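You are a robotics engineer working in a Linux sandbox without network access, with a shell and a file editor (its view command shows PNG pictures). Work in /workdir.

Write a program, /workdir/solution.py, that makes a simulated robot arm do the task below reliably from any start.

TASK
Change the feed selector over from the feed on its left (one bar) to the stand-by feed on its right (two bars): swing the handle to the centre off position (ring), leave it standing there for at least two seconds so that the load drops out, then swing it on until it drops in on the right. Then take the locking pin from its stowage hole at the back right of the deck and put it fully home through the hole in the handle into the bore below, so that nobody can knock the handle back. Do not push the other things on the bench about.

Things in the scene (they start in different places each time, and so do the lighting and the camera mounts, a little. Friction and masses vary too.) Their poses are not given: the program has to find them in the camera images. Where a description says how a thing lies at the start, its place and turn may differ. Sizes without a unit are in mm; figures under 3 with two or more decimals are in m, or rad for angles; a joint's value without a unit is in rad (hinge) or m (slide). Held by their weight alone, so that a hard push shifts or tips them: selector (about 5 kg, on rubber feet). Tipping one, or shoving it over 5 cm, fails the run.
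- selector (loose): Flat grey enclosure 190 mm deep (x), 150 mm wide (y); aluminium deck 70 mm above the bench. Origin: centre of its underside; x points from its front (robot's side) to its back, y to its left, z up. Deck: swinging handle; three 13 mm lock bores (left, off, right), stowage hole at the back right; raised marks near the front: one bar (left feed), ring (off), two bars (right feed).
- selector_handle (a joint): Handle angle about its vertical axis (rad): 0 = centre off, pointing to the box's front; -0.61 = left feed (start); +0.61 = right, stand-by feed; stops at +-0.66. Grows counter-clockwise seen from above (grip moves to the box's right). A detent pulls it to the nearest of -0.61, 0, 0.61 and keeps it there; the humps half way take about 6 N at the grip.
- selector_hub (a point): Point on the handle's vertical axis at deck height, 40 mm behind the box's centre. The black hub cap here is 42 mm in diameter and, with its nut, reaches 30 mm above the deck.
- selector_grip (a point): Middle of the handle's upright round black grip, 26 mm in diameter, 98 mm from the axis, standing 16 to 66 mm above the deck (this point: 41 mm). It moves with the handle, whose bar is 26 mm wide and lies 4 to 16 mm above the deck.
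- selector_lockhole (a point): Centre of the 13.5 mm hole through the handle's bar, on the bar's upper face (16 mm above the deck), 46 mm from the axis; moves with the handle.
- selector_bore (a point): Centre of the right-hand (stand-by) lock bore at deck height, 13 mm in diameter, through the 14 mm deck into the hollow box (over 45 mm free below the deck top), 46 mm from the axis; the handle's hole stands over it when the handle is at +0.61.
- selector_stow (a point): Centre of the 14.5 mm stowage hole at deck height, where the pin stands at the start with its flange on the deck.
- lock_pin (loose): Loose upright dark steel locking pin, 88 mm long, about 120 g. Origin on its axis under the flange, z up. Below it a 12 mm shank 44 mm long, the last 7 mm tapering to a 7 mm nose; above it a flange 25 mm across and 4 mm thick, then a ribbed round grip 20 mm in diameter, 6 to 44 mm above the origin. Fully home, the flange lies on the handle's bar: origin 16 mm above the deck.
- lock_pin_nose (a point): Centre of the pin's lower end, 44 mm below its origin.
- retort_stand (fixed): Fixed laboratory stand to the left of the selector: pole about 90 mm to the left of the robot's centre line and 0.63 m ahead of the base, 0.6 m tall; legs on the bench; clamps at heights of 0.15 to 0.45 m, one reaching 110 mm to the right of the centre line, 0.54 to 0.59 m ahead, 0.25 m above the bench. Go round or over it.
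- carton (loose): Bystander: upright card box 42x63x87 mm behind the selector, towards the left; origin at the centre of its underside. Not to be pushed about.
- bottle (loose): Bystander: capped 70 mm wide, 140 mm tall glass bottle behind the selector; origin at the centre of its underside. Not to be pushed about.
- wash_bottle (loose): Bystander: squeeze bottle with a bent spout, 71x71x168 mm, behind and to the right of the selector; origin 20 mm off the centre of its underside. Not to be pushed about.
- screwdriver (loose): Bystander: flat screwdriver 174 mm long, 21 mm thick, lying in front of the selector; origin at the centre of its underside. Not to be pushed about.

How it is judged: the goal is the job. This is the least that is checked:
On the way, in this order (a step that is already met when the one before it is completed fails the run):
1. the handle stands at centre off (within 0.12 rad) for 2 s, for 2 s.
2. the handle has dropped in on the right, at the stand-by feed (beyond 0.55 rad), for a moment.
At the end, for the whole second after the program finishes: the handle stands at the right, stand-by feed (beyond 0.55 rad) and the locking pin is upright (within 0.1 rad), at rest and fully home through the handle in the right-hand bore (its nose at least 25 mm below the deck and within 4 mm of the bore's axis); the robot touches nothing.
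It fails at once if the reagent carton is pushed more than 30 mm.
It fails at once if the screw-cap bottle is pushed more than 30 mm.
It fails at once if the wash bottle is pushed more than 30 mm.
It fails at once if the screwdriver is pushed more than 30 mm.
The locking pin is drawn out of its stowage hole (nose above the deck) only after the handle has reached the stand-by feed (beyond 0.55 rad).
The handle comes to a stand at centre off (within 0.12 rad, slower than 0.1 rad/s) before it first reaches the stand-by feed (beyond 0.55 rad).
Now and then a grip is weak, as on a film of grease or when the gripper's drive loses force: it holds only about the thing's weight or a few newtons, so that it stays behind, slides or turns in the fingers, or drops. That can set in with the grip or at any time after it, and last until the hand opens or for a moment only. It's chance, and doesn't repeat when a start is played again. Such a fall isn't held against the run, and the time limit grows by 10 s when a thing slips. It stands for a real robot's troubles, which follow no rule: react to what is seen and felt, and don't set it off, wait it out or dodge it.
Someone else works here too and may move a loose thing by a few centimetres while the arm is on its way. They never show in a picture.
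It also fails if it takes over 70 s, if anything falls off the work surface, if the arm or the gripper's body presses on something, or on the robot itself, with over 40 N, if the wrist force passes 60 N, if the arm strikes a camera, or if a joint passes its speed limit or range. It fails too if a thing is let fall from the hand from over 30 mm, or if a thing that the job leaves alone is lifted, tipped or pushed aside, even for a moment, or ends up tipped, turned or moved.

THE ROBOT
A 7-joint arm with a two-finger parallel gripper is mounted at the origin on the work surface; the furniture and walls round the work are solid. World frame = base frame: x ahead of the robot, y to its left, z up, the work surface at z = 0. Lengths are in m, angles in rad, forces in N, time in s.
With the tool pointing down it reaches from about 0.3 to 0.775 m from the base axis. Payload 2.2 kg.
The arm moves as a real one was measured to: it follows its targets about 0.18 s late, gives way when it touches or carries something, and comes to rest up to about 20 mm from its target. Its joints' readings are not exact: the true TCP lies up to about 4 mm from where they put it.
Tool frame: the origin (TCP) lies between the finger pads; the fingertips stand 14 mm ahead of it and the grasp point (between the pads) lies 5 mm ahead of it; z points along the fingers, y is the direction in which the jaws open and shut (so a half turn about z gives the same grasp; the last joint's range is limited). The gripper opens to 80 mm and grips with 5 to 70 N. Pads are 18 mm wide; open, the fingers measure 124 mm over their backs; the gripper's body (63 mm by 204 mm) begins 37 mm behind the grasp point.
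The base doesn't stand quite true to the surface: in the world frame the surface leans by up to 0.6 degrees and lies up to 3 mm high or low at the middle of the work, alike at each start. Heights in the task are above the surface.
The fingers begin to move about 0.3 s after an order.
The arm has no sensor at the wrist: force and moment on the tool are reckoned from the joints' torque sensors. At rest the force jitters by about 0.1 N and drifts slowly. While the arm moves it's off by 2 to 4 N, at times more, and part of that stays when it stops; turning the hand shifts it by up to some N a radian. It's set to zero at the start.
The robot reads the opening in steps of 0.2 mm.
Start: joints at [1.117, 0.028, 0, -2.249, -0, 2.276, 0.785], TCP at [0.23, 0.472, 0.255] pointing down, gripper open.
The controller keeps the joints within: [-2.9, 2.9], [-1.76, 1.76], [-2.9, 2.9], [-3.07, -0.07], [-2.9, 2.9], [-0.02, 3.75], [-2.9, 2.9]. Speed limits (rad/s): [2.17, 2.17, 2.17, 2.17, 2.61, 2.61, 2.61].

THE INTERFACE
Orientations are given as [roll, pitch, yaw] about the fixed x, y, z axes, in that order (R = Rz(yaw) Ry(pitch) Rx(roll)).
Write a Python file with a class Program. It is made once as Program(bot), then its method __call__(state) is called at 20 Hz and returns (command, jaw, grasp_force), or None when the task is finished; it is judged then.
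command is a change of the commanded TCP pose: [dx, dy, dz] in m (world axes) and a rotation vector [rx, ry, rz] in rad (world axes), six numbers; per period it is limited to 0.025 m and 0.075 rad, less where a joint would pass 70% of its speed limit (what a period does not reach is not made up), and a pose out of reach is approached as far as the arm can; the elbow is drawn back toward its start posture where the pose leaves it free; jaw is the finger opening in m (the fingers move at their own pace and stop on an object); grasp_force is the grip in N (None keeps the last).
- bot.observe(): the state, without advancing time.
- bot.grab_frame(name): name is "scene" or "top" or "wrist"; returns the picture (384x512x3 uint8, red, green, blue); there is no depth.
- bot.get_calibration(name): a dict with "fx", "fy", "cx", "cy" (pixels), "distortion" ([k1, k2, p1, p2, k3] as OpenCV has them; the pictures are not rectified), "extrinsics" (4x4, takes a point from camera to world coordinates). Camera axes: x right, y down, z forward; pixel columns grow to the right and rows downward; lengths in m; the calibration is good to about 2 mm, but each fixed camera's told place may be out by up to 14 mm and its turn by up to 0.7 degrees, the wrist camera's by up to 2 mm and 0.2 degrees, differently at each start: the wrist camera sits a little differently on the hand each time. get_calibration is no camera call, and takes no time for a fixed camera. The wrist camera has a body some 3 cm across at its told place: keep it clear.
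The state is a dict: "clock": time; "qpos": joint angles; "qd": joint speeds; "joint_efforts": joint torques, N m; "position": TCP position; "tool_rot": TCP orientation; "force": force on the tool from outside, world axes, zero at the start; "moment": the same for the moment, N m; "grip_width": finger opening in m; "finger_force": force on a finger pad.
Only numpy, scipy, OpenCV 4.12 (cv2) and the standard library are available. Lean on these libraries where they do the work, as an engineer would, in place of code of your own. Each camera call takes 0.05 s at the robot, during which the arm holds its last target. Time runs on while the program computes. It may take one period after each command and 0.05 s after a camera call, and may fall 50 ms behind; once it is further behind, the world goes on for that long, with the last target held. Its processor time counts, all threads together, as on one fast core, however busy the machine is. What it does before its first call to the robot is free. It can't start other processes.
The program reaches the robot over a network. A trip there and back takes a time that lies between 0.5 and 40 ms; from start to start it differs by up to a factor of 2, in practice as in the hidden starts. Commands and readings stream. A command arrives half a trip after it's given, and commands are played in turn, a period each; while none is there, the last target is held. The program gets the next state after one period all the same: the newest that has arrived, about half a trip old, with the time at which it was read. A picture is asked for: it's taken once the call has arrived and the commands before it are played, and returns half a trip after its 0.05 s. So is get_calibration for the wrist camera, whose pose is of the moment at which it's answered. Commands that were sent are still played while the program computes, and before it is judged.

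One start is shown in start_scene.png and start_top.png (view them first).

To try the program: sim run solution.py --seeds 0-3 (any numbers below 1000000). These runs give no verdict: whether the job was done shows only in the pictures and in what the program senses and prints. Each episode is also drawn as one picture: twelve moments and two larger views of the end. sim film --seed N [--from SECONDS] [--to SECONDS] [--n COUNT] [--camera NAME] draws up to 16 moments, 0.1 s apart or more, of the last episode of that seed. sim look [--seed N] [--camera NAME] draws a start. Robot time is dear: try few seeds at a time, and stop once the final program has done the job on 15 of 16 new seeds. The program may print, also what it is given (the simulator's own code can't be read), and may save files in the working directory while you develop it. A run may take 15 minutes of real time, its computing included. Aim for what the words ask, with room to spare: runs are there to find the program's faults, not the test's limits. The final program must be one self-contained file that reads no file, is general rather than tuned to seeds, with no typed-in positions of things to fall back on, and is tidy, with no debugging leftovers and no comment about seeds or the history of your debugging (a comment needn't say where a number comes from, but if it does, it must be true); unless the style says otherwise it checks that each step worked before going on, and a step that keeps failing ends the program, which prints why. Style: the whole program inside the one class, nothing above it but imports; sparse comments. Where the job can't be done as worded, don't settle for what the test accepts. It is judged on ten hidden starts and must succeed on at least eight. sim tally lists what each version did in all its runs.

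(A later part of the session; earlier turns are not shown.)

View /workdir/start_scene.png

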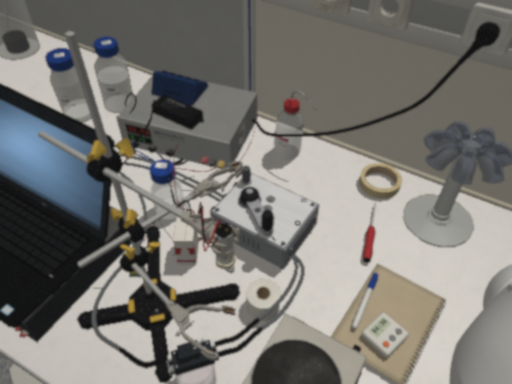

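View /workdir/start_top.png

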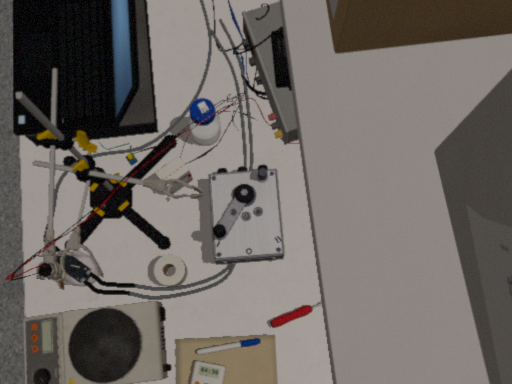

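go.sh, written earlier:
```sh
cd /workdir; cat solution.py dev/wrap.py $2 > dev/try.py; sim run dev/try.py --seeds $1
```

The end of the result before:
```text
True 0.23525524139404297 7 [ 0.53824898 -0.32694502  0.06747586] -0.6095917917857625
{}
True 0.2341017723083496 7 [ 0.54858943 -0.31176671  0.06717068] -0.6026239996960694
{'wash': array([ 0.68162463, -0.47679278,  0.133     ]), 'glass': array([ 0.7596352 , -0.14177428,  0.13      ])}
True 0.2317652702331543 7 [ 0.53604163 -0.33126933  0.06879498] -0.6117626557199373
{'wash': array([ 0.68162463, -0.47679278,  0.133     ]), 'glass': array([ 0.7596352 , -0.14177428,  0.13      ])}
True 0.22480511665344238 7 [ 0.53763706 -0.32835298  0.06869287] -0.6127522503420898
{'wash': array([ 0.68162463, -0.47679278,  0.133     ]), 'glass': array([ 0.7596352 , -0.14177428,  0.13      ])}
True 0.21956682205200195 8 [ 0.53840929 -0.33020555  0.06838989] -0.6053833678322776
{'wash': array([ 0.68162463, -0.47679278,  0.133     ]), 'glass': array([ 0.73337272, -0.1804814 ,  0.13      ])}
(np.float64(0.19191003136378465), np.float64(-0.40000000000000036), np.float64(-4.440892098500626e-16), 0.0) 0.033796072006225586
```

```bash
cd /workdir; bash dev/go.sh 16
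cat > dev/v.py <<'E'
import sys,pickle,glob,numpy as np,cv2,os
np.set_printoptions(precision=1,suppress=True,linewidth=200)
f=sys.argv[1];f=max(glob.glob('dev/runs/*.pkl'),key=os.path.getmtime) if f=='last' else 'dev/runs/%s.pkl'%f
d=pickle.load(open(f,'rb'))
if sys.argv[2]=='log':
    for l in d['log'][::int(sys.argv[5])]:
        s=l['st']
        if float(sys.argv[3])<=s['clock']<=float(sys.argv[4]): print('%.2f'%s['clock'],s['position']*1e3,'e',l['err']*1e3,'tr',l['trim'][:3]*1e3,'F',s['force'],'%.1f %.0f'%(s['grip_width']*1e3,s['finger_force']),l['where'][-28:])
else:
    ks=range(len(d['fr'])) if sys.argv[3]=='all' else eval(sys.argv[3]);I=[]
    crop=sys.argv[2]=='crop'
    for k in ks:
        if k>=len(d['fr']): break
        a=d['fr'][k]['im'][...,::-1].copy()
        if crop: a=cv2.resize(a[150:370,140:330],None,fx=2.6,fy=2.6,interpolation=cv2.INTER_CUBIC)
        cv2.putText(a,'%d %.1f %s'%(k,d['fr'][k]['t'],d['fr'][k]['where']),(2,15),0,.5,(0,255,0),1);I.append(a)
    while len(I)%4:I.append(I[0]*0)
    cv2.imwrite('m.png',np.vstack([np.hstack(I[i:i+4]) for i in range(0,len(I),4)]))
E
python3 dev/v.py last img all; python3 dev/v.py last log 5 70 4
```

View /workdir/m.png

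```text
seed 16: ran (32.57 s, 0.57 s of it while the program computed)
  peaks (forces smoothed over 0.04 s; joint_speed as a share of its limit): {'wrist_N': 14.17, 'joint_speed': 0.69}
  printed:
    0 5.5 look True 8 [ 542.  -322.3   67.8] [ 0.006 -0.006 -0.148] w 79.9
       angle -0.6044117876614099
    1 8.5 look True 6 [ 539.  -323.9   66.9] [ 0.004  0.002 -0.152] w 59.9
       angle -0.6080645187158121
    2 11.3 look True 5 [ 540.6 -322.9   67.4] [-0.003 -0.01  -0.15 ] w 59.9
       angle -0.6069281477164514
    3 16.0 look True 5 [ 541.9 -323.8   66.5] [ 0.012 -0.011 -0.152] w 42.0
       angle 0.002168656995975914
    4 18.4 look True 5 [ 543.  -323.7   66.8] [ 0.012 -0.013 -0.151] w 42.0
       angle 0.0017946618297477277
    5 22.7 look True 6 [ 543.6 -323.8   68.6] [ 0.009  0.002 -0.15 ] w 42.0
       angle 0.6235595701766348
    6 27.0 look True 8 [ 541.4 -323.8   68.2] [ 0.008 -0.004 -0.151] w 59.9
    plan 0.21012548839898956 -0.40000000000000036 -4.440892098500626e-16 0.0 {'wash': array([ 0.67191879, -0.49113496,  0.133     ]), 'glass': array([ 0.75440721, -0.15864346,  0.13      ])}
    7 30.9 look False 8 [ 541.4 -323.8   68.2] [ 0.008 -0.004 -0.151] w 40.0
    Stopped at 30.9 s: no hover
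    saved 2145345
seed 16 drawn, picture: /workdir/pics/film_3_16.png
1 run
5.02 [ 422.7 -257.2  300.2] e [ 5.1 -1.   0.  -8.7  0.8 19.6] tr [ 4.3 -7.7  2.9] F [-4.6  0.9 -1.6] 79.9 0 survey/settle
5.22 [ 428.2 -260.8  299.1] e [ 1.5  1.   0.9 -4.2 -3.9 17.9] tr [ 5.9 -7.4  3.8] F [-4.4  2.5 -1.6] 79.9 0 survey/settle
5.42 [ 429.  -262.5  300.9] e [ 0.9  2.6 -0.9 -2.2 -0.7 14. ] tr [ 6.7 -6.1  3.5] F [-3.3  2.1 -1.2] 79.9 0 survey/settle
5.98 [ 430.  -261.5  301.4] e [ 0.   1.5 -1.4 -2.4  1.8  6.5] tr [ 7.1 -4.7  2.5] F [-3.1  1.6 -1.3] 79.9 0 ver/hover/travel/move/follow
6.18 [ 430.8 -260.1  298.9] e [ 2.8  0.  -4.9 -3.5  9.   8.2] tr [ 7.9 -3.9  0.9] F [-4.   1.1 -0.2] 79.9 0 ver/hover/travel/move/follow
6.38 [ 439.  -255.4  282.3] e [  6.9  -4.8  -8.5 -16.   22.4   7.6] tr [ 8.5 -4.3  0.1] F [-5.4  0.8  0.5] 67.6 0 ver/hover/travel/move/follow
6.58 [ 453.4 -254.9  252. ] e [ 10.6  -5.7  -8.  -21.9  34.   16.2] tr [ 9.2 -4.7 -0.5] F [-4.2  4.  -1.2] 60.2 0 ver/hover/travel/move/follow
6.78 [ 473.3 -256.7  224.6] e [ 10.   -4.3 -12.3  -4.4  31.2  17.2] tr [10.  -5.1 -1.2] F [-4.3  1.  -0.7] 59.9 0 ver/hover/travel/move/follow
6.98 [ 495.9 -257.7  197.9] e [  3.   -3.5 -11.4  15.3  15.4  13.4] tr [10.4 -5.4 -2.1] F [-3.4  1.2  1.4] 59.9 0 ver/hover/travel/move/follow
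7.18 [ 507.5 -260.4  175.2] e [-1.4 -1.  -0.6 26.1 -6.8 12.1] tr [10.2 -6.2 -3.3] F [-2.9  0.9 -1.7] 59.9 0 change_over/hover/settle
7.38 [ 510.5 -262.3  168.2] e [-3.2  1.   4.5 20.3 -8.9 15.5] tr [ 8.5 -5.8 -1.4] F [-3.7  1.  -1.7] 59.9 0 change_over/hover/settle
7.58 [ 511.  -265.   166.6] e [-3.5  3.7  5.9 13.5 -7.1 15. ] tr [ 6.6 -4.2  1.4] F [-3.8  1.5 -1.1] 59.9 0 change_over/hover/settle
7.78 [ 511.3 -265.7  166.9] e [-3.8  4.4  5.5 11.4 -7.1  2.2] tr [ 4.6 -1.9  4.5] F [-3.6  1.5 -2. ] 59.9 0 change_over/hover/settle
7.98 [ 513.1 -265.6  171.2] e [ -5.6   4.2   1.3  11.2  -0.5 -12.9] tr [2.  0.4 6.3] F [-2.9  0.6 -2.5] 59.9 0 change_over/hover/settle
8.18 [ 512.9 -264.5  174.3] e [ -5.5   3.1  -1.8   7.3   3.4 -20.7] tr [-1.   2.5  5.6] F [-2.8  0.5 -3.2] 59.9 0 change_over/hover/settle
8.38 [ 510.  -261.6  174.3] e [ -2.5   0.3  -1.9  -2.8   1.7 -20.1] tr [-3.1  3.5  4.3] F [-2.3  0.6 -2. ] 59.9 0 change_over/hover/settle
8.70 [ 506.1 -259.4  172.5] e [  1.3  -1.9  -0.   -9.1  -0.4 -13.7] tr [-3.4  2.6  3.5] F [-3.7  1.7 -1.6] 59.9 0 /straddle/travel/move/follow
8.90 [ 505.4 -259.4  171.6] e [  1.6  -2.2  -1.8  -9.    0.7 -11.9] tr [-2.2  1.2  3.1] F [-3.   1.7 -0.9] 59.9 0 /straddle/travel/move/follow
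9.10 [ 503.  -259.4  168.5] e [ 2.9 -2.9 -6.5 -8.8  2.  -8.3] tr [-0.9 -0.4  0.5] F [-2.9  2.4 -1.1] 59.9 0 ge_over/straddle/move/follow
9.30 [ 501.7 -260.3  164. ] e [ 4.  -2.2 -7.2 -7.8  1.4 -3. ] tr [ 1.2 -1.9 -3. ] F [-2.8  2.7  0.8] 59.9 0 ge_over/straddle/move/follow
9.50 [ 500.4 -259.6  152.4] e [ 5.2 -2.8 -6.5 -8.2 -2.1 10.5] tr [ 3.3 -3.2 -6. ] F [-4.   2.2  0.3] 59.9 0 ge_over/straddle/move/follow
9.70 [ 498.6 -258.3  134.5] e [ 7.  -4.1 -2.1 -5.8 -7.4 13.8] tr [ 5.7 -4.7 -7.5] F [-5.6  2.2  0.1] 59.9 0 ge_over/straddle/move/follow
9.90 [ 500.3 -259.8  119.3] e [  5.3  -2.6   2.8  -3.8 -10.6  11.2] tr [ 8.4 -6.3 -6.9] F [-5.3  2.2  1.5] 59.9 0 change_over/straddle/settle
10.10 [ 503.8 -262.1  113.2] e [ 1.8 -0.2  6.1 -5.7 -7.8 13. ] tr [10.2 -7.1 -4.1] F [-5.   2.5  0.8] 59.9 0 change_over/straddle/settle
10.30 [ 507.5 -263.4  115.3] e [-1.9  1.   3.6 -7.3  1.  12.8] tr [ 9.8 -6.6 -1.6] F [-4.9  2.3 -1.5] 59.9 0 change_over/straddle/settle
10.50 [ 509.1 -264.3  116.6] e [-3.5  1.9  2.2 -1.9  3.3  0.4] tr [ 8.  -5.4 -0.1] F [-4.6  3.3 -1.8] 59.9 0 change_over/straddle/settle
10.70 [ 509.8 -265.1  117.4] e [ -4.2   2.8   1.4   2.9   4.5 -11. ] tr [ 5.8 -3.9  1.1] F [-4.4  3.2 -1.8] 59.9 0 change_over/straddle/settle
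10.90 [ 510.7 -265.7  118.2] e [ -5.1   3.4   0.6   4.8   6.2 -16.2] tr [ 3.3 -2.   1.9] F [-4.8  3.4 -1.3] 59.9 0 change_over/straddle/settle
11.10 [ 511.  -265.2  118.3] e [ -5.4   2.9   0.5   3.8   6.7 -13.4] tr [ 0.5 -0.2  2.3] F [-4.5  3.  -1.6] 59.9 0 change_over/straddle/settle
11.30 [ 509.2 -263.8  116.9] e [-3.6  1.4  2.   2.8  4.2 -8.9] tr [-1.9  1.1  3.3] F [-2.6  2.6 -1.2] 59.9 0 change_over/straddle/settle
11.62 [ 506.1 -262.   117.5] e [-0.4 -0.3  1.3  1.   1.9 -4.6] tr [-2.9  1.2  4.6] F [-2.3  2.9 -1.8] 59.9 0 /straddle/travel/move/follow
11.82 [ 505.9 -260.8  118.7] e [ 0.5 -0.5 -0.1  0.5  1.6 -3.5] tr [-2.6  1.   4.9] F [-2.5  2.1 -2.2] 59.9 0 ange_over/swing/set_jaw/wait
12.02 [ 506.1 -260.3  119.3] e [ 0.4 -0.8 -0.8  0.2  1.1 -2.7] tr [-2.2  0.3  4.4] F [-2.8  2.3 -2.3] 59.7 0 ange_over/swing/set_jaw/wait
12.22 [ 506.  -260.9  119.6] e [ 0.5 -0.2 -1.1 -0.   0.7 -1.8] tr [-1.8 -0.1  3.5] F [-3.1  2.9 -2.1] 42.7 0 ange_over/swing/set_jaw/wait
12.42 [ 505.9 -261.4  119.7] e [ 0.6  0.3 -1.2 -0.2  0.6 -1.2] tr [-1.3  0.   2.6] F [-3.3  3.  -2.2] 29.5 0 ange_over/swing/set_jaw/wait
12.62 [ 505.8 -261.5  119.9] e [ 0.7  0.4 -1.4  0.1  0.7 -0.6] tr [-0.7  0.4  1.5] F [-3.2  2.9 -2.3] 29.1 0 change_over/swing/follow
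12.82 [ 505.7 -261.4  120. ] e [ 0.4 -0.1 -1.5  0.6  0.8 -0.2] tr [-0.1  0.6  0.5] F [-2.9  2.9 -2.2] 29.1 0 change_over/swing/follow
13.02 [ 504.3 -262.2  119.7] e [-0.7 -2.1 -1.2 -0.   0.9 -1. ] tr [-0.5 -0.4 -0.6] F [-2.8  3.7 -1.8] 29.1 0 change_over/swing/follow
13.22 [ 500.8 -265.9  119.1] e [-1.3 -3.6 -0.7 -3.   1.1  1.8] tr [-1.3 -2.1 -1.3] F [-2.7  6.1  1.9] 29.1 1 change_over/swing/follow
13.42 [ 497.9 -268.9  119. ] e [-3.4 -8.  -0.6 -8.5  3.   4.1] tr [-2.8 -5.2 -1.8] F [-0.7  9.1  2.9] 29.1 3 change_over/swing/follow
13.62 [ 493.9 -273.3  118.9] e [ -4.2 -12.2  -0.4 -12.5   4.1   7.3] tr [-4.8 -9.8 -2.2] F [-2.1 12.6  6. ] 29.1 5 change_over/swing/follow
13.82 [ 488.1 -280.6  118.8] e [ -2.2 -14.   -0.3 -11.8   3.3  10.2] tr [ -6.5 -15.6  -2.5] F [-6.3 14.5  6.4] 29.1 5 change_over/swing/follow
14.02 [ 476.5 -300.1  119. ] e [ 6.7 -2.9 -0.5  1.3 -0.  19.1] tr [ -5.2 -19.7  -2.8] F [-1.7  2.4 -0.5] 29.1 0 change_over/swing/follow
14.22 [ 468.2 -322.5  120. ] e [13.5 13.  -1.5 14.  -0.  27.5] tr [  0.6 -15.2  -3.9] F [-3.9  5.9  1. ] 29.1 2 change_over/swing/follow
14.42 [ 469.5 -321.4  119.5] e [11.5  8.5 -1.1 13.5 -4.1 12.5] tr [  6.4 -10.2  -4.8] F [-7.   5.   1.1] 29.1 1 change_over/swing/settle
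14.62 [ 473.1 -319.1  118.2] e [ 7.8  5.4  0.3 14.2 -4.6 -2.3] tr [11.  -7.  -5.1] F [-6.2  3.  -0.5] 29.1 0 change_over/swing/settle
14.82 [ 479.8 -317.8  116.7] e [  1.1   4.1   1.7  14.5  -1.  -13.8] tr [13.  -4.6 -4.2] F [-5.3  2.1 -0.5] 29.1 0 change_over/swing/settle
15.02 [ 483.8 -316.7  116.5] e [ -2.9   3.    2.   12.5   1.8 -14.7] tr [11.9 -2.6 -2.9] F [-4.9  2.1 -0.7] 29.1 0 change_over/swing/settle
15.22 [ 485.  -315.3  116.8] e [ -4.1   1.6   1.7   9.4   2.9 -10.6] tr [ 9.8 -1.3 -1.7] F [-5.1  1.2 -0.8] 29.1 0 change_over/swing/settle
15.42 [ 485.2 -315.   116.9] e [-4.4  1.3  1.6  7.2  3.3 -6. ] tr [ 7.4 -0.2 -0.5] F [-5.4  0.7 -1.3] 29.1 0 ange_over/swing/set_jaw/wait
15.62 [ 485.5 -314.9  117.2] e [-4.7  1.2  1.3  5.   4.7 -3. ] tr [5.  0.8 0.6] F [-4.9  0.7 -2.1] 29.1 0 ange_over/swing/set_jaw/wait
15.82 [ 486.3 -314.2  117.9] e [-5.5  0.4  0.6  2.2  7.4 -2.5] tr [2.3 1.5 1.3] F [-4.8  1.6 -1.2] 40.2 0 ange_over/swing/set_jaw/wait
16.02 [ 486.  -313.9  118. ] e [-5.1  0.1  0.5 -0.3  8.2 -2.1] tr [-0.5  1.6  1.7] F [-4.6  1.3 -1.1] 42.0 0 change_over/rest_at_off/wait
16.33 [ 483.2 -314.3  116.6] e [-2.3  0.5  1.9 -3.   5.5 -1.3] tr [-2.2  2.   2.8] F [-2.9  2.  -0.8] 42.0 0 change_over/rest_at_off/wait
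16.53 [ 482.3 -314.1  116.6] e [-1.4  0.3  1.9 -3.5  4.5 -1.2] tr [-3.4  2.4  4.2] F [-2.7  2.2 -1. ] 42.0 0 change_over/rest_at_off/wait
16.73 [ 481.2 -313.8  117.8] e [-0.3  0.1  0.7 -2.2  3.9 -0.6] tr [-4.   2.5  5.1] F [-2.6  1.8 -1.6] 42.0 0 change_over/rest_at_off/wait
16.93 [ 480.3 -313.5  119.2] e [ 0.5 -0.2 -0.7 -0.8  3.2 -0.3] tr [-3.8  2.4  4.9] F [-2.9  1.4 -1.2] 42.0 0 change_over/rest_at_off/wait
17.13 [ 480.1 -313.3  119.7] e [ 0.8 -0.5 -1.3 -0.3  2.3 -0.3] tr [-3.2  2.1  4. ] F [-3.   1.6 -1.8] 42.0 0 change_over/rest_at_off/wait
17.33 [ 480.3 -313.   119.8] e [ 0.6 -0.7 -1.3 -0.   1.5 -0.5] tr [-2.6  1.5  3. ] F [-3.4  1.6 -1.5] 42.0 0 change_over/rest_at_off/wait
17.53 [ 480.5 -313.   119.9] e [ 0.4 -0.8 -1.4  0.3  1.  -0.7] tr [-2.2  0.8  1.9] F [-3.3  1.7 -1.3] 42.0 0 change_over/rest_at_off/wait
17.73 [ 480.4 -313.3  119.9] e [ 0.5 -0.4 -1.4  0.8  0.4 -0.6] tr [-1.9  0.3  0.9] F [-3.2  1.9 -1.5] 42.0 0 change_over/rest_at_off/wait
17.93 [ 480.2 -313.7  120. ] e [ 0.7 -0.  -1.5  1.2 -0.3 -0.5] tr [-1.3  0.2 -0.2] F [-3.2  1.9 -1.4] 42.0 0 change_over/rest_at_off/wait
18.13 [ 480.  -313.8  119.9] e [ 0.8  0.1 -1.4  1.5 -1.  -0.4] tr [-0.6  0.2 -1.3] F [-3.2  2.1 -1.1] 42.0 0 change_over/rest_at_off/wait
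18.33 [ 480.1 -313.5  119.8] e [ 0.8 -0.2 -1.4  1.6 -1.7 -0.4] tr [ 0.1  0.2 -2.3] F [-3.3  1.8 -1.2] 42.0 0 change_over/rest_at_off/wait
18.65 [ 480.1 -313.3  119.5] e [ 0.8 -0.4 -1.   1.4 -2.8 -0.4] tr [ 0.7 -0.1 -3.3] F [-3.3  1.7 -0.6] 42.0 0 ange_over/swing/set_jaw/wait
18.85 [ 479.9 -313.3  118.9] e [ 1.  -0.4 -0.4  0.8 -3.9 -0.6] tr [ 1.5 -0.5 -3.9] F [-3.5  1.6 -0.7] 42.0 0 ange_over/swing/set_jaw/wait
19.05 [ 479.7 -313.2  118. ] e [ 1.2 -0.5  0.5 -0.3 -5.  -0.9] tr [ 2.4 -0.9 -3.7] F [-3.8  1.8 -0.5] 30.9 0 ange_over/swing/set_jaw/wait
19.25 [ 479.5 -313.7  118. ] e [ 1.4  0.   0.4 -0.1 -5.2 -0.5] tr [ 3.5 -1.  -3.3] F [-3.9  1.9 -0.6] 29.1 0 change_over/swing/follow
19.45 [ 479.6 -313.7  118. ] e [ 2.6 -1.3 -0.1 -0.5 -5.6 -0.6] tr [ 4.8 -1.4 -3.1] F [-4.6  2.   0.1] 29.1 0 change_over/swing/follow
19.65 [ 479.6 -314.2  117.9] e [ 2.9 -4.1 -0.3  0.2 -6.2 -1.1] tr [ 6.5 -3.1 -3.3] F [-3.9  3.1 -0.4] 29.1 0 change_over/swing/follow
19.85 [ 480.2 -318.8  117.8] e [ 1.9 -5.6 -0.2  2.2 -4.3  0. ] tr [ 7.9 -5.8 -3.6] F [-4.4  5.4  0.9] 29.1 1 change_over/swing/follow
20.05 [ 480.1 -324.2  117.1] e [ 2.  -8.6  0.4 -4.  -7.6 -0.4] tr [ 9.2 -9.3 -3.4] F [-5.1  9.7  2. ] 29.1 2 change_over/swing/follow
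20.25 [ 479.6 -330.3  116.8] e [  3.3 -12.3   0.5 -13.8 -13.2  -1.5] tr [ 10.6 -14.1  -3.1] F [-8.2 11.6  2.9] 29.1 3 change_over/swing/follow
20.45 [ 480.9 -340.2  116.6] e [  3.8 -12.2   0.7 -19.1 -14.5   0.3] tr [ 12.5 -19.6  -2.5] F [-8.3  9.9  1.6] 29.1 3 change_over/swing/follow
20.65 [ 488.3 -362.1  118.4] e [-1.1  0.9 -1.1 -5.8  0.9 13.6] tr [ 13.3 -22.   -2.5] F [-1.2 -3.6 -2. ] 29.1 2 change_over/swing/follow
20.85 [ 495.4 -380.5  118.8] e [-5.6 12.4 -1.6 -1.6 11.3 22.5] tr [ 10.9 -17.   -3.8] F [-6.7  4.4  1.6] 29.1 1 change_over/swing/follow
21.05 [ 496.5 -380.8  117.9] e [-5.   8.7 -0.7 -4.2  9.4 18.4] tr [  8.  -12.2  -4.5] F [-6.4  4.2  2.6] 29.1 1 change_over/swing/settle
21.25 [ 496.5 -380.6  117.8] e [-4.5  7.5 -0.6 -4.2  8.8 17.1] tr [ 5.6 -8.3 -5.1] F [-6.5  4.1  2.4] 29.1 1 change_over/swing/settle
21.45 [ 496.5 -379.5  117.2] e [-4.5  6.3  0.  -5.1  7.9 14.3] tr [ 3.1 -4.8 -5.3] F [-5.4  2.6  1.8] 29.1 1 change_over/swing/settle
21.65 [ 495.9 -377.6  115.7] e [-3.8  4.3  1.5 -6.6  5.2  9.7] tr [ 0.8 -2.2 -4.6] F [-3.9  0.7  1.2] 29.1 0 change_over/swing/settle
21.85 [ 494.2 -375.7  113.6] e [-2.1  2.4  3.6 -8.5  0.9  5.3] tr [-0.8 -0.4 -2.9] F [-4.1  0.8  0.5] 29.1 0 change_over/swing/settle
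22.05 [ 493.2 -374.3  112.2] e [-1.1  1.   5.  -9.8 -1.8  2.1] tr [-1.9  0.7 -0.4] F [-4.9  1.   0.4] 29.1 0 ange_over/swing/set_jaw/wait
22.25 [ 493.1 -373.5  112.1] e [-1.1  0.2  5.1 -9.9 -2.3  0. ] tr [-2.8  1.1  2.3] F [-5.2  0.8  0.3] 29.1 0 ange_over/swing/set_jaw/wait
22.45 [ 492.8 -373.1  114.2] e [-0.8 -0.2  3.  -7.2 -1.8 -1.1] tr [-3.6  1.1  4.5] F [-5.6  0.1 -1.9] 36.8 0 ange_over/swing/set_jaw/wait
22.65 [ 492.3 -372.7  117.3] e [-0.3 -0.5 -0.1 -3.1 -0.9 -2.3] tr [-4.   0.7  5.2] F [-5.5  0.6 -3. ] 42.0 0 ange_over/swing/set_jaw/wait
22.96 [ 491.6 -372.5  119. ] e [ 0.5 -0.8 -1.8 -0.7 -0.9 -2.8] tr [-3.8  0.1  4.1] F [-5.3  1.5 -3.6] 42.0 0 change_over/set_jaw/wait
23.16 [ 491.3 -372.5  118.9] e [ 0.7 -0.8 -1.7 -0.9 -1.3 -2.5] tr [-3.2 -0.6  2.9] F [-5.1  1.5 -3.1] 42.4 0 change_over/set_jaw/wait
23.36 [ 491.3 -372.5  118.8] e [ 0.8 -0.8 -1.7 -1.  -1.3 -2.4] tr [-2.5 -1.3  1.7] F [-5.   1.5 -3.1] 58.1 0 change_over/set_jaw/wait
23.56 [ 491.3 -372.5  118.8] e [ 0.8 -0.8 -1.7 -1.  -1.3 -2.4] tr [-1.8 -2.   0.6] F [-5.   1.4 -3.1] 59.9 0 change_over/set_jaw/wait
23.76 [ 491.3 -372.5  118.8] e [ 0.8 -0.8 -1.3 -1.  -1.3 -2.4] tr [-1.1 -2.7 -0.6] F [-4.9  1.4 -3. ] 59.9 0 ange_over/travel/move/follow
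23.96 [ 491.5 -372.8  119.9] e [ 0.6 -0.5  7.1  0.6 -0.3 -2.4] tr [-0.6 -3.3  0.7] F [-5.2  1.7 -4.2] 59.9 0 ange_over/travel/move/follow
24.16 [ 493.8 -375.9  134.5] e [-1.7  2.6 12.2 15.4  8.5 -5.5] tr [-0.8 -2.9  2.7] F [-4.8  0.5 -1.8] 59.9 0 ange_over/travel/move/follow
24.36 [ 495.2 -377.1  159.1] e [ -3.2   3.8   5.1  22.7   9.5 -18.1] tr [-1.6 -1.9  4.7] F [-4.1  0.7 -1.5] 59.9 0 survey/travel/move/follow
24.56 [ 495.1 -376.9  174.3] e [ -4.5   6.2  -2.1  25.7   5.7 -26. ] tr [-3.6  0.4  4.2] F [-4.6  1.3 -2.6] 59.9 0 survey/travel/move/follow
24.76 [ 489.7 -366.7  182.7] e [ -6.7   9.9   6.1  -1.1  -6.5 -10.6] tr [-4.4  1.6  4.4] F [-2.1  1.  -2.7] 59.9 0 survey/travel/move/follow
24.96 [ 481.3 -343.2  207.8] e [-11.1   9.8   8.  -24.9  -5.7  -6. ] tr [-5.1  2.3  5. ] F [-3.3  0.2 -3.5] 59.9 0 survey/travel/move/follow
25.16 [ 466.7 -315.4  242.9] e [-11.4   9.3   4.2 -26.1  -3.1  -7.5] tr [-5.9  3.   5.5] F [-2.9  0.3 -1.4] 59.9 0 survey/travel/move/follow
25.36 [ 450.4 -286.8  275.1] e [ -8.8   5.6   0.5 -11.   -7.   -7.5] tr [-6.6  3.6  5.7] F [-4.5 -0.  -1.6] 59.9 0 survey/travel/move/follow
25.56 [ 435.8 -265.4  298.2] e [ -3.1   0.4  -3.9  14.5 -10.  -21.2] tr [-7.2  3.8  5.3] F [-2.1  1.9 -2.6] 59.9 0 survey/settle
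25.76 [ 426.4 -257.6  306.4] e [  4.   -3.   -7.2  21.1  -7.3 -18.9] tr [-6.2  2.6  2.2] F [-2.3  1.7 -1.7] 59.9 0 survey/settle
25.96 [ 422.8 -257.4  304.8] e [  7.2  -2.7  -4.8   9.4  -5.5 -14.5] tr [-3.   0.8 -0.7] F [-2.   2.2 -1.9] 59.9 0 survey/settle
26.16 [ 422.5 -257.1  304.3] e [  7.5  -2.9  -4.3  -1.4   0.4 -10.3] tr [ 0.8 -0.8 -3.1] F [-1.6  2.1 -2. ] 59.9 0 survey/settle
26.36 [ 424.  -257.2  301.5] e [ 6.  -2.8 -1.5 -3.7  1.1 -5.6] tr [ 4.2 -2.6 -4.8] F [-1.8  2.6 -2.1] 59.9 0 survey/settle
26.56 [ 425.4 -257.7  297.5] e [ 4.6 -2.3  2.5 -2.8 -3.  -2.3] tr [ 6.9 -4.1 -4.1] F [-2.9  3.3 -2.3] 59.9 0 survey/settle
26.76 [ 426.6 -258.6  296. ] e [ 3.4 -1.4  4.  -1.7 -5.9 -0.6] tr [ 9.  -5.3 -2. ] F [-2.6  3.9 -2.2] 59.9 0 survey/settle
26.96 [ 428.8 -259.8  297.9] e [ 1.2 -0.2  2.1 -1.3 -4.6 -0.3] tr [10.3 -5.9 -0.2] F [-1.6  3.9 -2.3] 59.9 0 survey/settle
27.34 [ 431.  -260.9  300.5] e [-0.8  0.7 -0.7 -1.1 -0.6 -0.3] tr [ 9.9 -5.3 -0.3] F [-2.6  3.5 -2.2] 59.9 0 lock/travel/move/follow
27.54 [ 434.  -263.2  299.5] e [ 1.8 -4.2 -4.6 16.6 17.8 -1.7] tr [10.2 -5.8 -1.3] F [-2.9  4.  -1.1] 59.7 0 lock/travel/move/follow
27.74 [ 444.6 -274.6  290.2] e [  5.5 -10.8  -7.8  26.5  31.   -7.4] tr [10.5 -6.4 -1.8] F [-3.9  4.1 -0.1] 43.1 0 lock/travel/move/follow
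27.94 [ 461.9 -297.2  274.5] e [  7.7 -12.9  -9.   24.3  35.3  -9.5] tr [11.  -7.3 -2.5] F [-4.   1.1 -0.6] 40.0 0 lock/travel/move/follow
28.14 [ 483.7 -323.5  255.5] e [  6.5 -12.7  -8.1  14.2  38.2  -9.9] tr [11.6 -8.2 -3.1] F [-5.2  3.7 -0.6] 40.0 0 lock/travel/move/follow
28.34 [ 502.6 -351.8  236.8] e [ 4.8 -6.3 -4.4  1.2 35.2 -6.4] tr [12.  -8.9 -3.6] F [-4.9  2.6  1.1] 40.0 0 lock/travel/move/follow
28.54 [ 518.3 -370.7  221.6] e [ -1.2   0.4   2.4 -10.   24.7  -2.5] tr [12.  -9.1 -3.4] F [-5.   3.2  1. ] 40.0 0 ock/hover/travel/move/follow
28.74 [ 528.4 -376.9  213.8] e [ -3.4   4.3   3.3 -13.   18.7  -0.3] tr [10.4 -7.5 -1.5] F [-5.4  3.5  1. ] 40.0 0 ock/hover/travel/move/follow
28.94 [ 542.6 -374.7  205.3] e [ 2.   1.7 -5.4 -9.6 15.9  0.4] tr [10.3 -7.2 -1.6] F [-5.9  3.1  0.8] 40.0 0 ock/hover/travel/move/follow
29.14 [ 566.6 -371.   185.2] e [  4.5  -2.   -8.3 -10.5  11.5  -0.4] tr [10.6 -7.2 -2.2] F [-5.3  2.8  1.7] 40.0 0 ock/hover/travel/move/follow
29.34 [ 592.9 -370.5  159.2] e [  2.   -2.5  -3.1 -11.6  10.2  -1.2] tr [10.9 -7.5 -2.6] F [-5.3  4.2 -0.5] 40.0 0 ock/hover/travel/move/follow
29.54 [ 610.3 -372.   140.8] e [ -3.9  -1.    5.2 -11.7   8.3  -1.8] tr [10.  -8.1 -1.5] F [-6.   2.8  0.5] 40.0 0 lock/hover/settle
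29.74 [ 614.5 -375.2  138.2] e [-6.2  2.2  6.1 -8.6  6.7 -1. ] tr [ 7.  -7.5  1.9] F [-6.3  3.2  0.3] 40.0 0 lock/hover/settle
29.94 [ 614.6 -378.3  140.9] e [-6.   5.2  3.2 -4.4  6.6  1.6] tr [ 3.9 -5.2  4.1] F [-6.3  2.8  0. ] 40.0 0 lock/hover/settle
30.14 [ 614.5 -378.5  141.8] e [-6.   5.5  2.3 -1.3  5.3  1. ] tr [ 0.8 -2.3  5.7] F [-6.6  2.4 -0.3] 40.0 0 lock/hover/settle
30.34 [ 615.1 -377.6  144.2] e [-6.5  4.6 -0.1  1.7  4.3 -1.2] tr [-2.4  0.3  6.4] F [-6.8  1.2 -0.9] 40.0 0 lock/hover/settle
30.54 [ 613.1 -375.7  145.7] e [-4.6  2.7 -1.5  2.6  0.7 -2.4] tr [-5.3  2.3  5.5] F [-6.3  1.2 -0.5] 40.0 0 lock/hover/settle
30.74 [ 609.3 -373.5  145.6] e [-0.7  0.4 -1.5  0.9 -6.2 -2.6] tr [-6.7  3.2  4.4] F [-4.5  0.6  0.2] 40.0 0 lock/hover/settle
```

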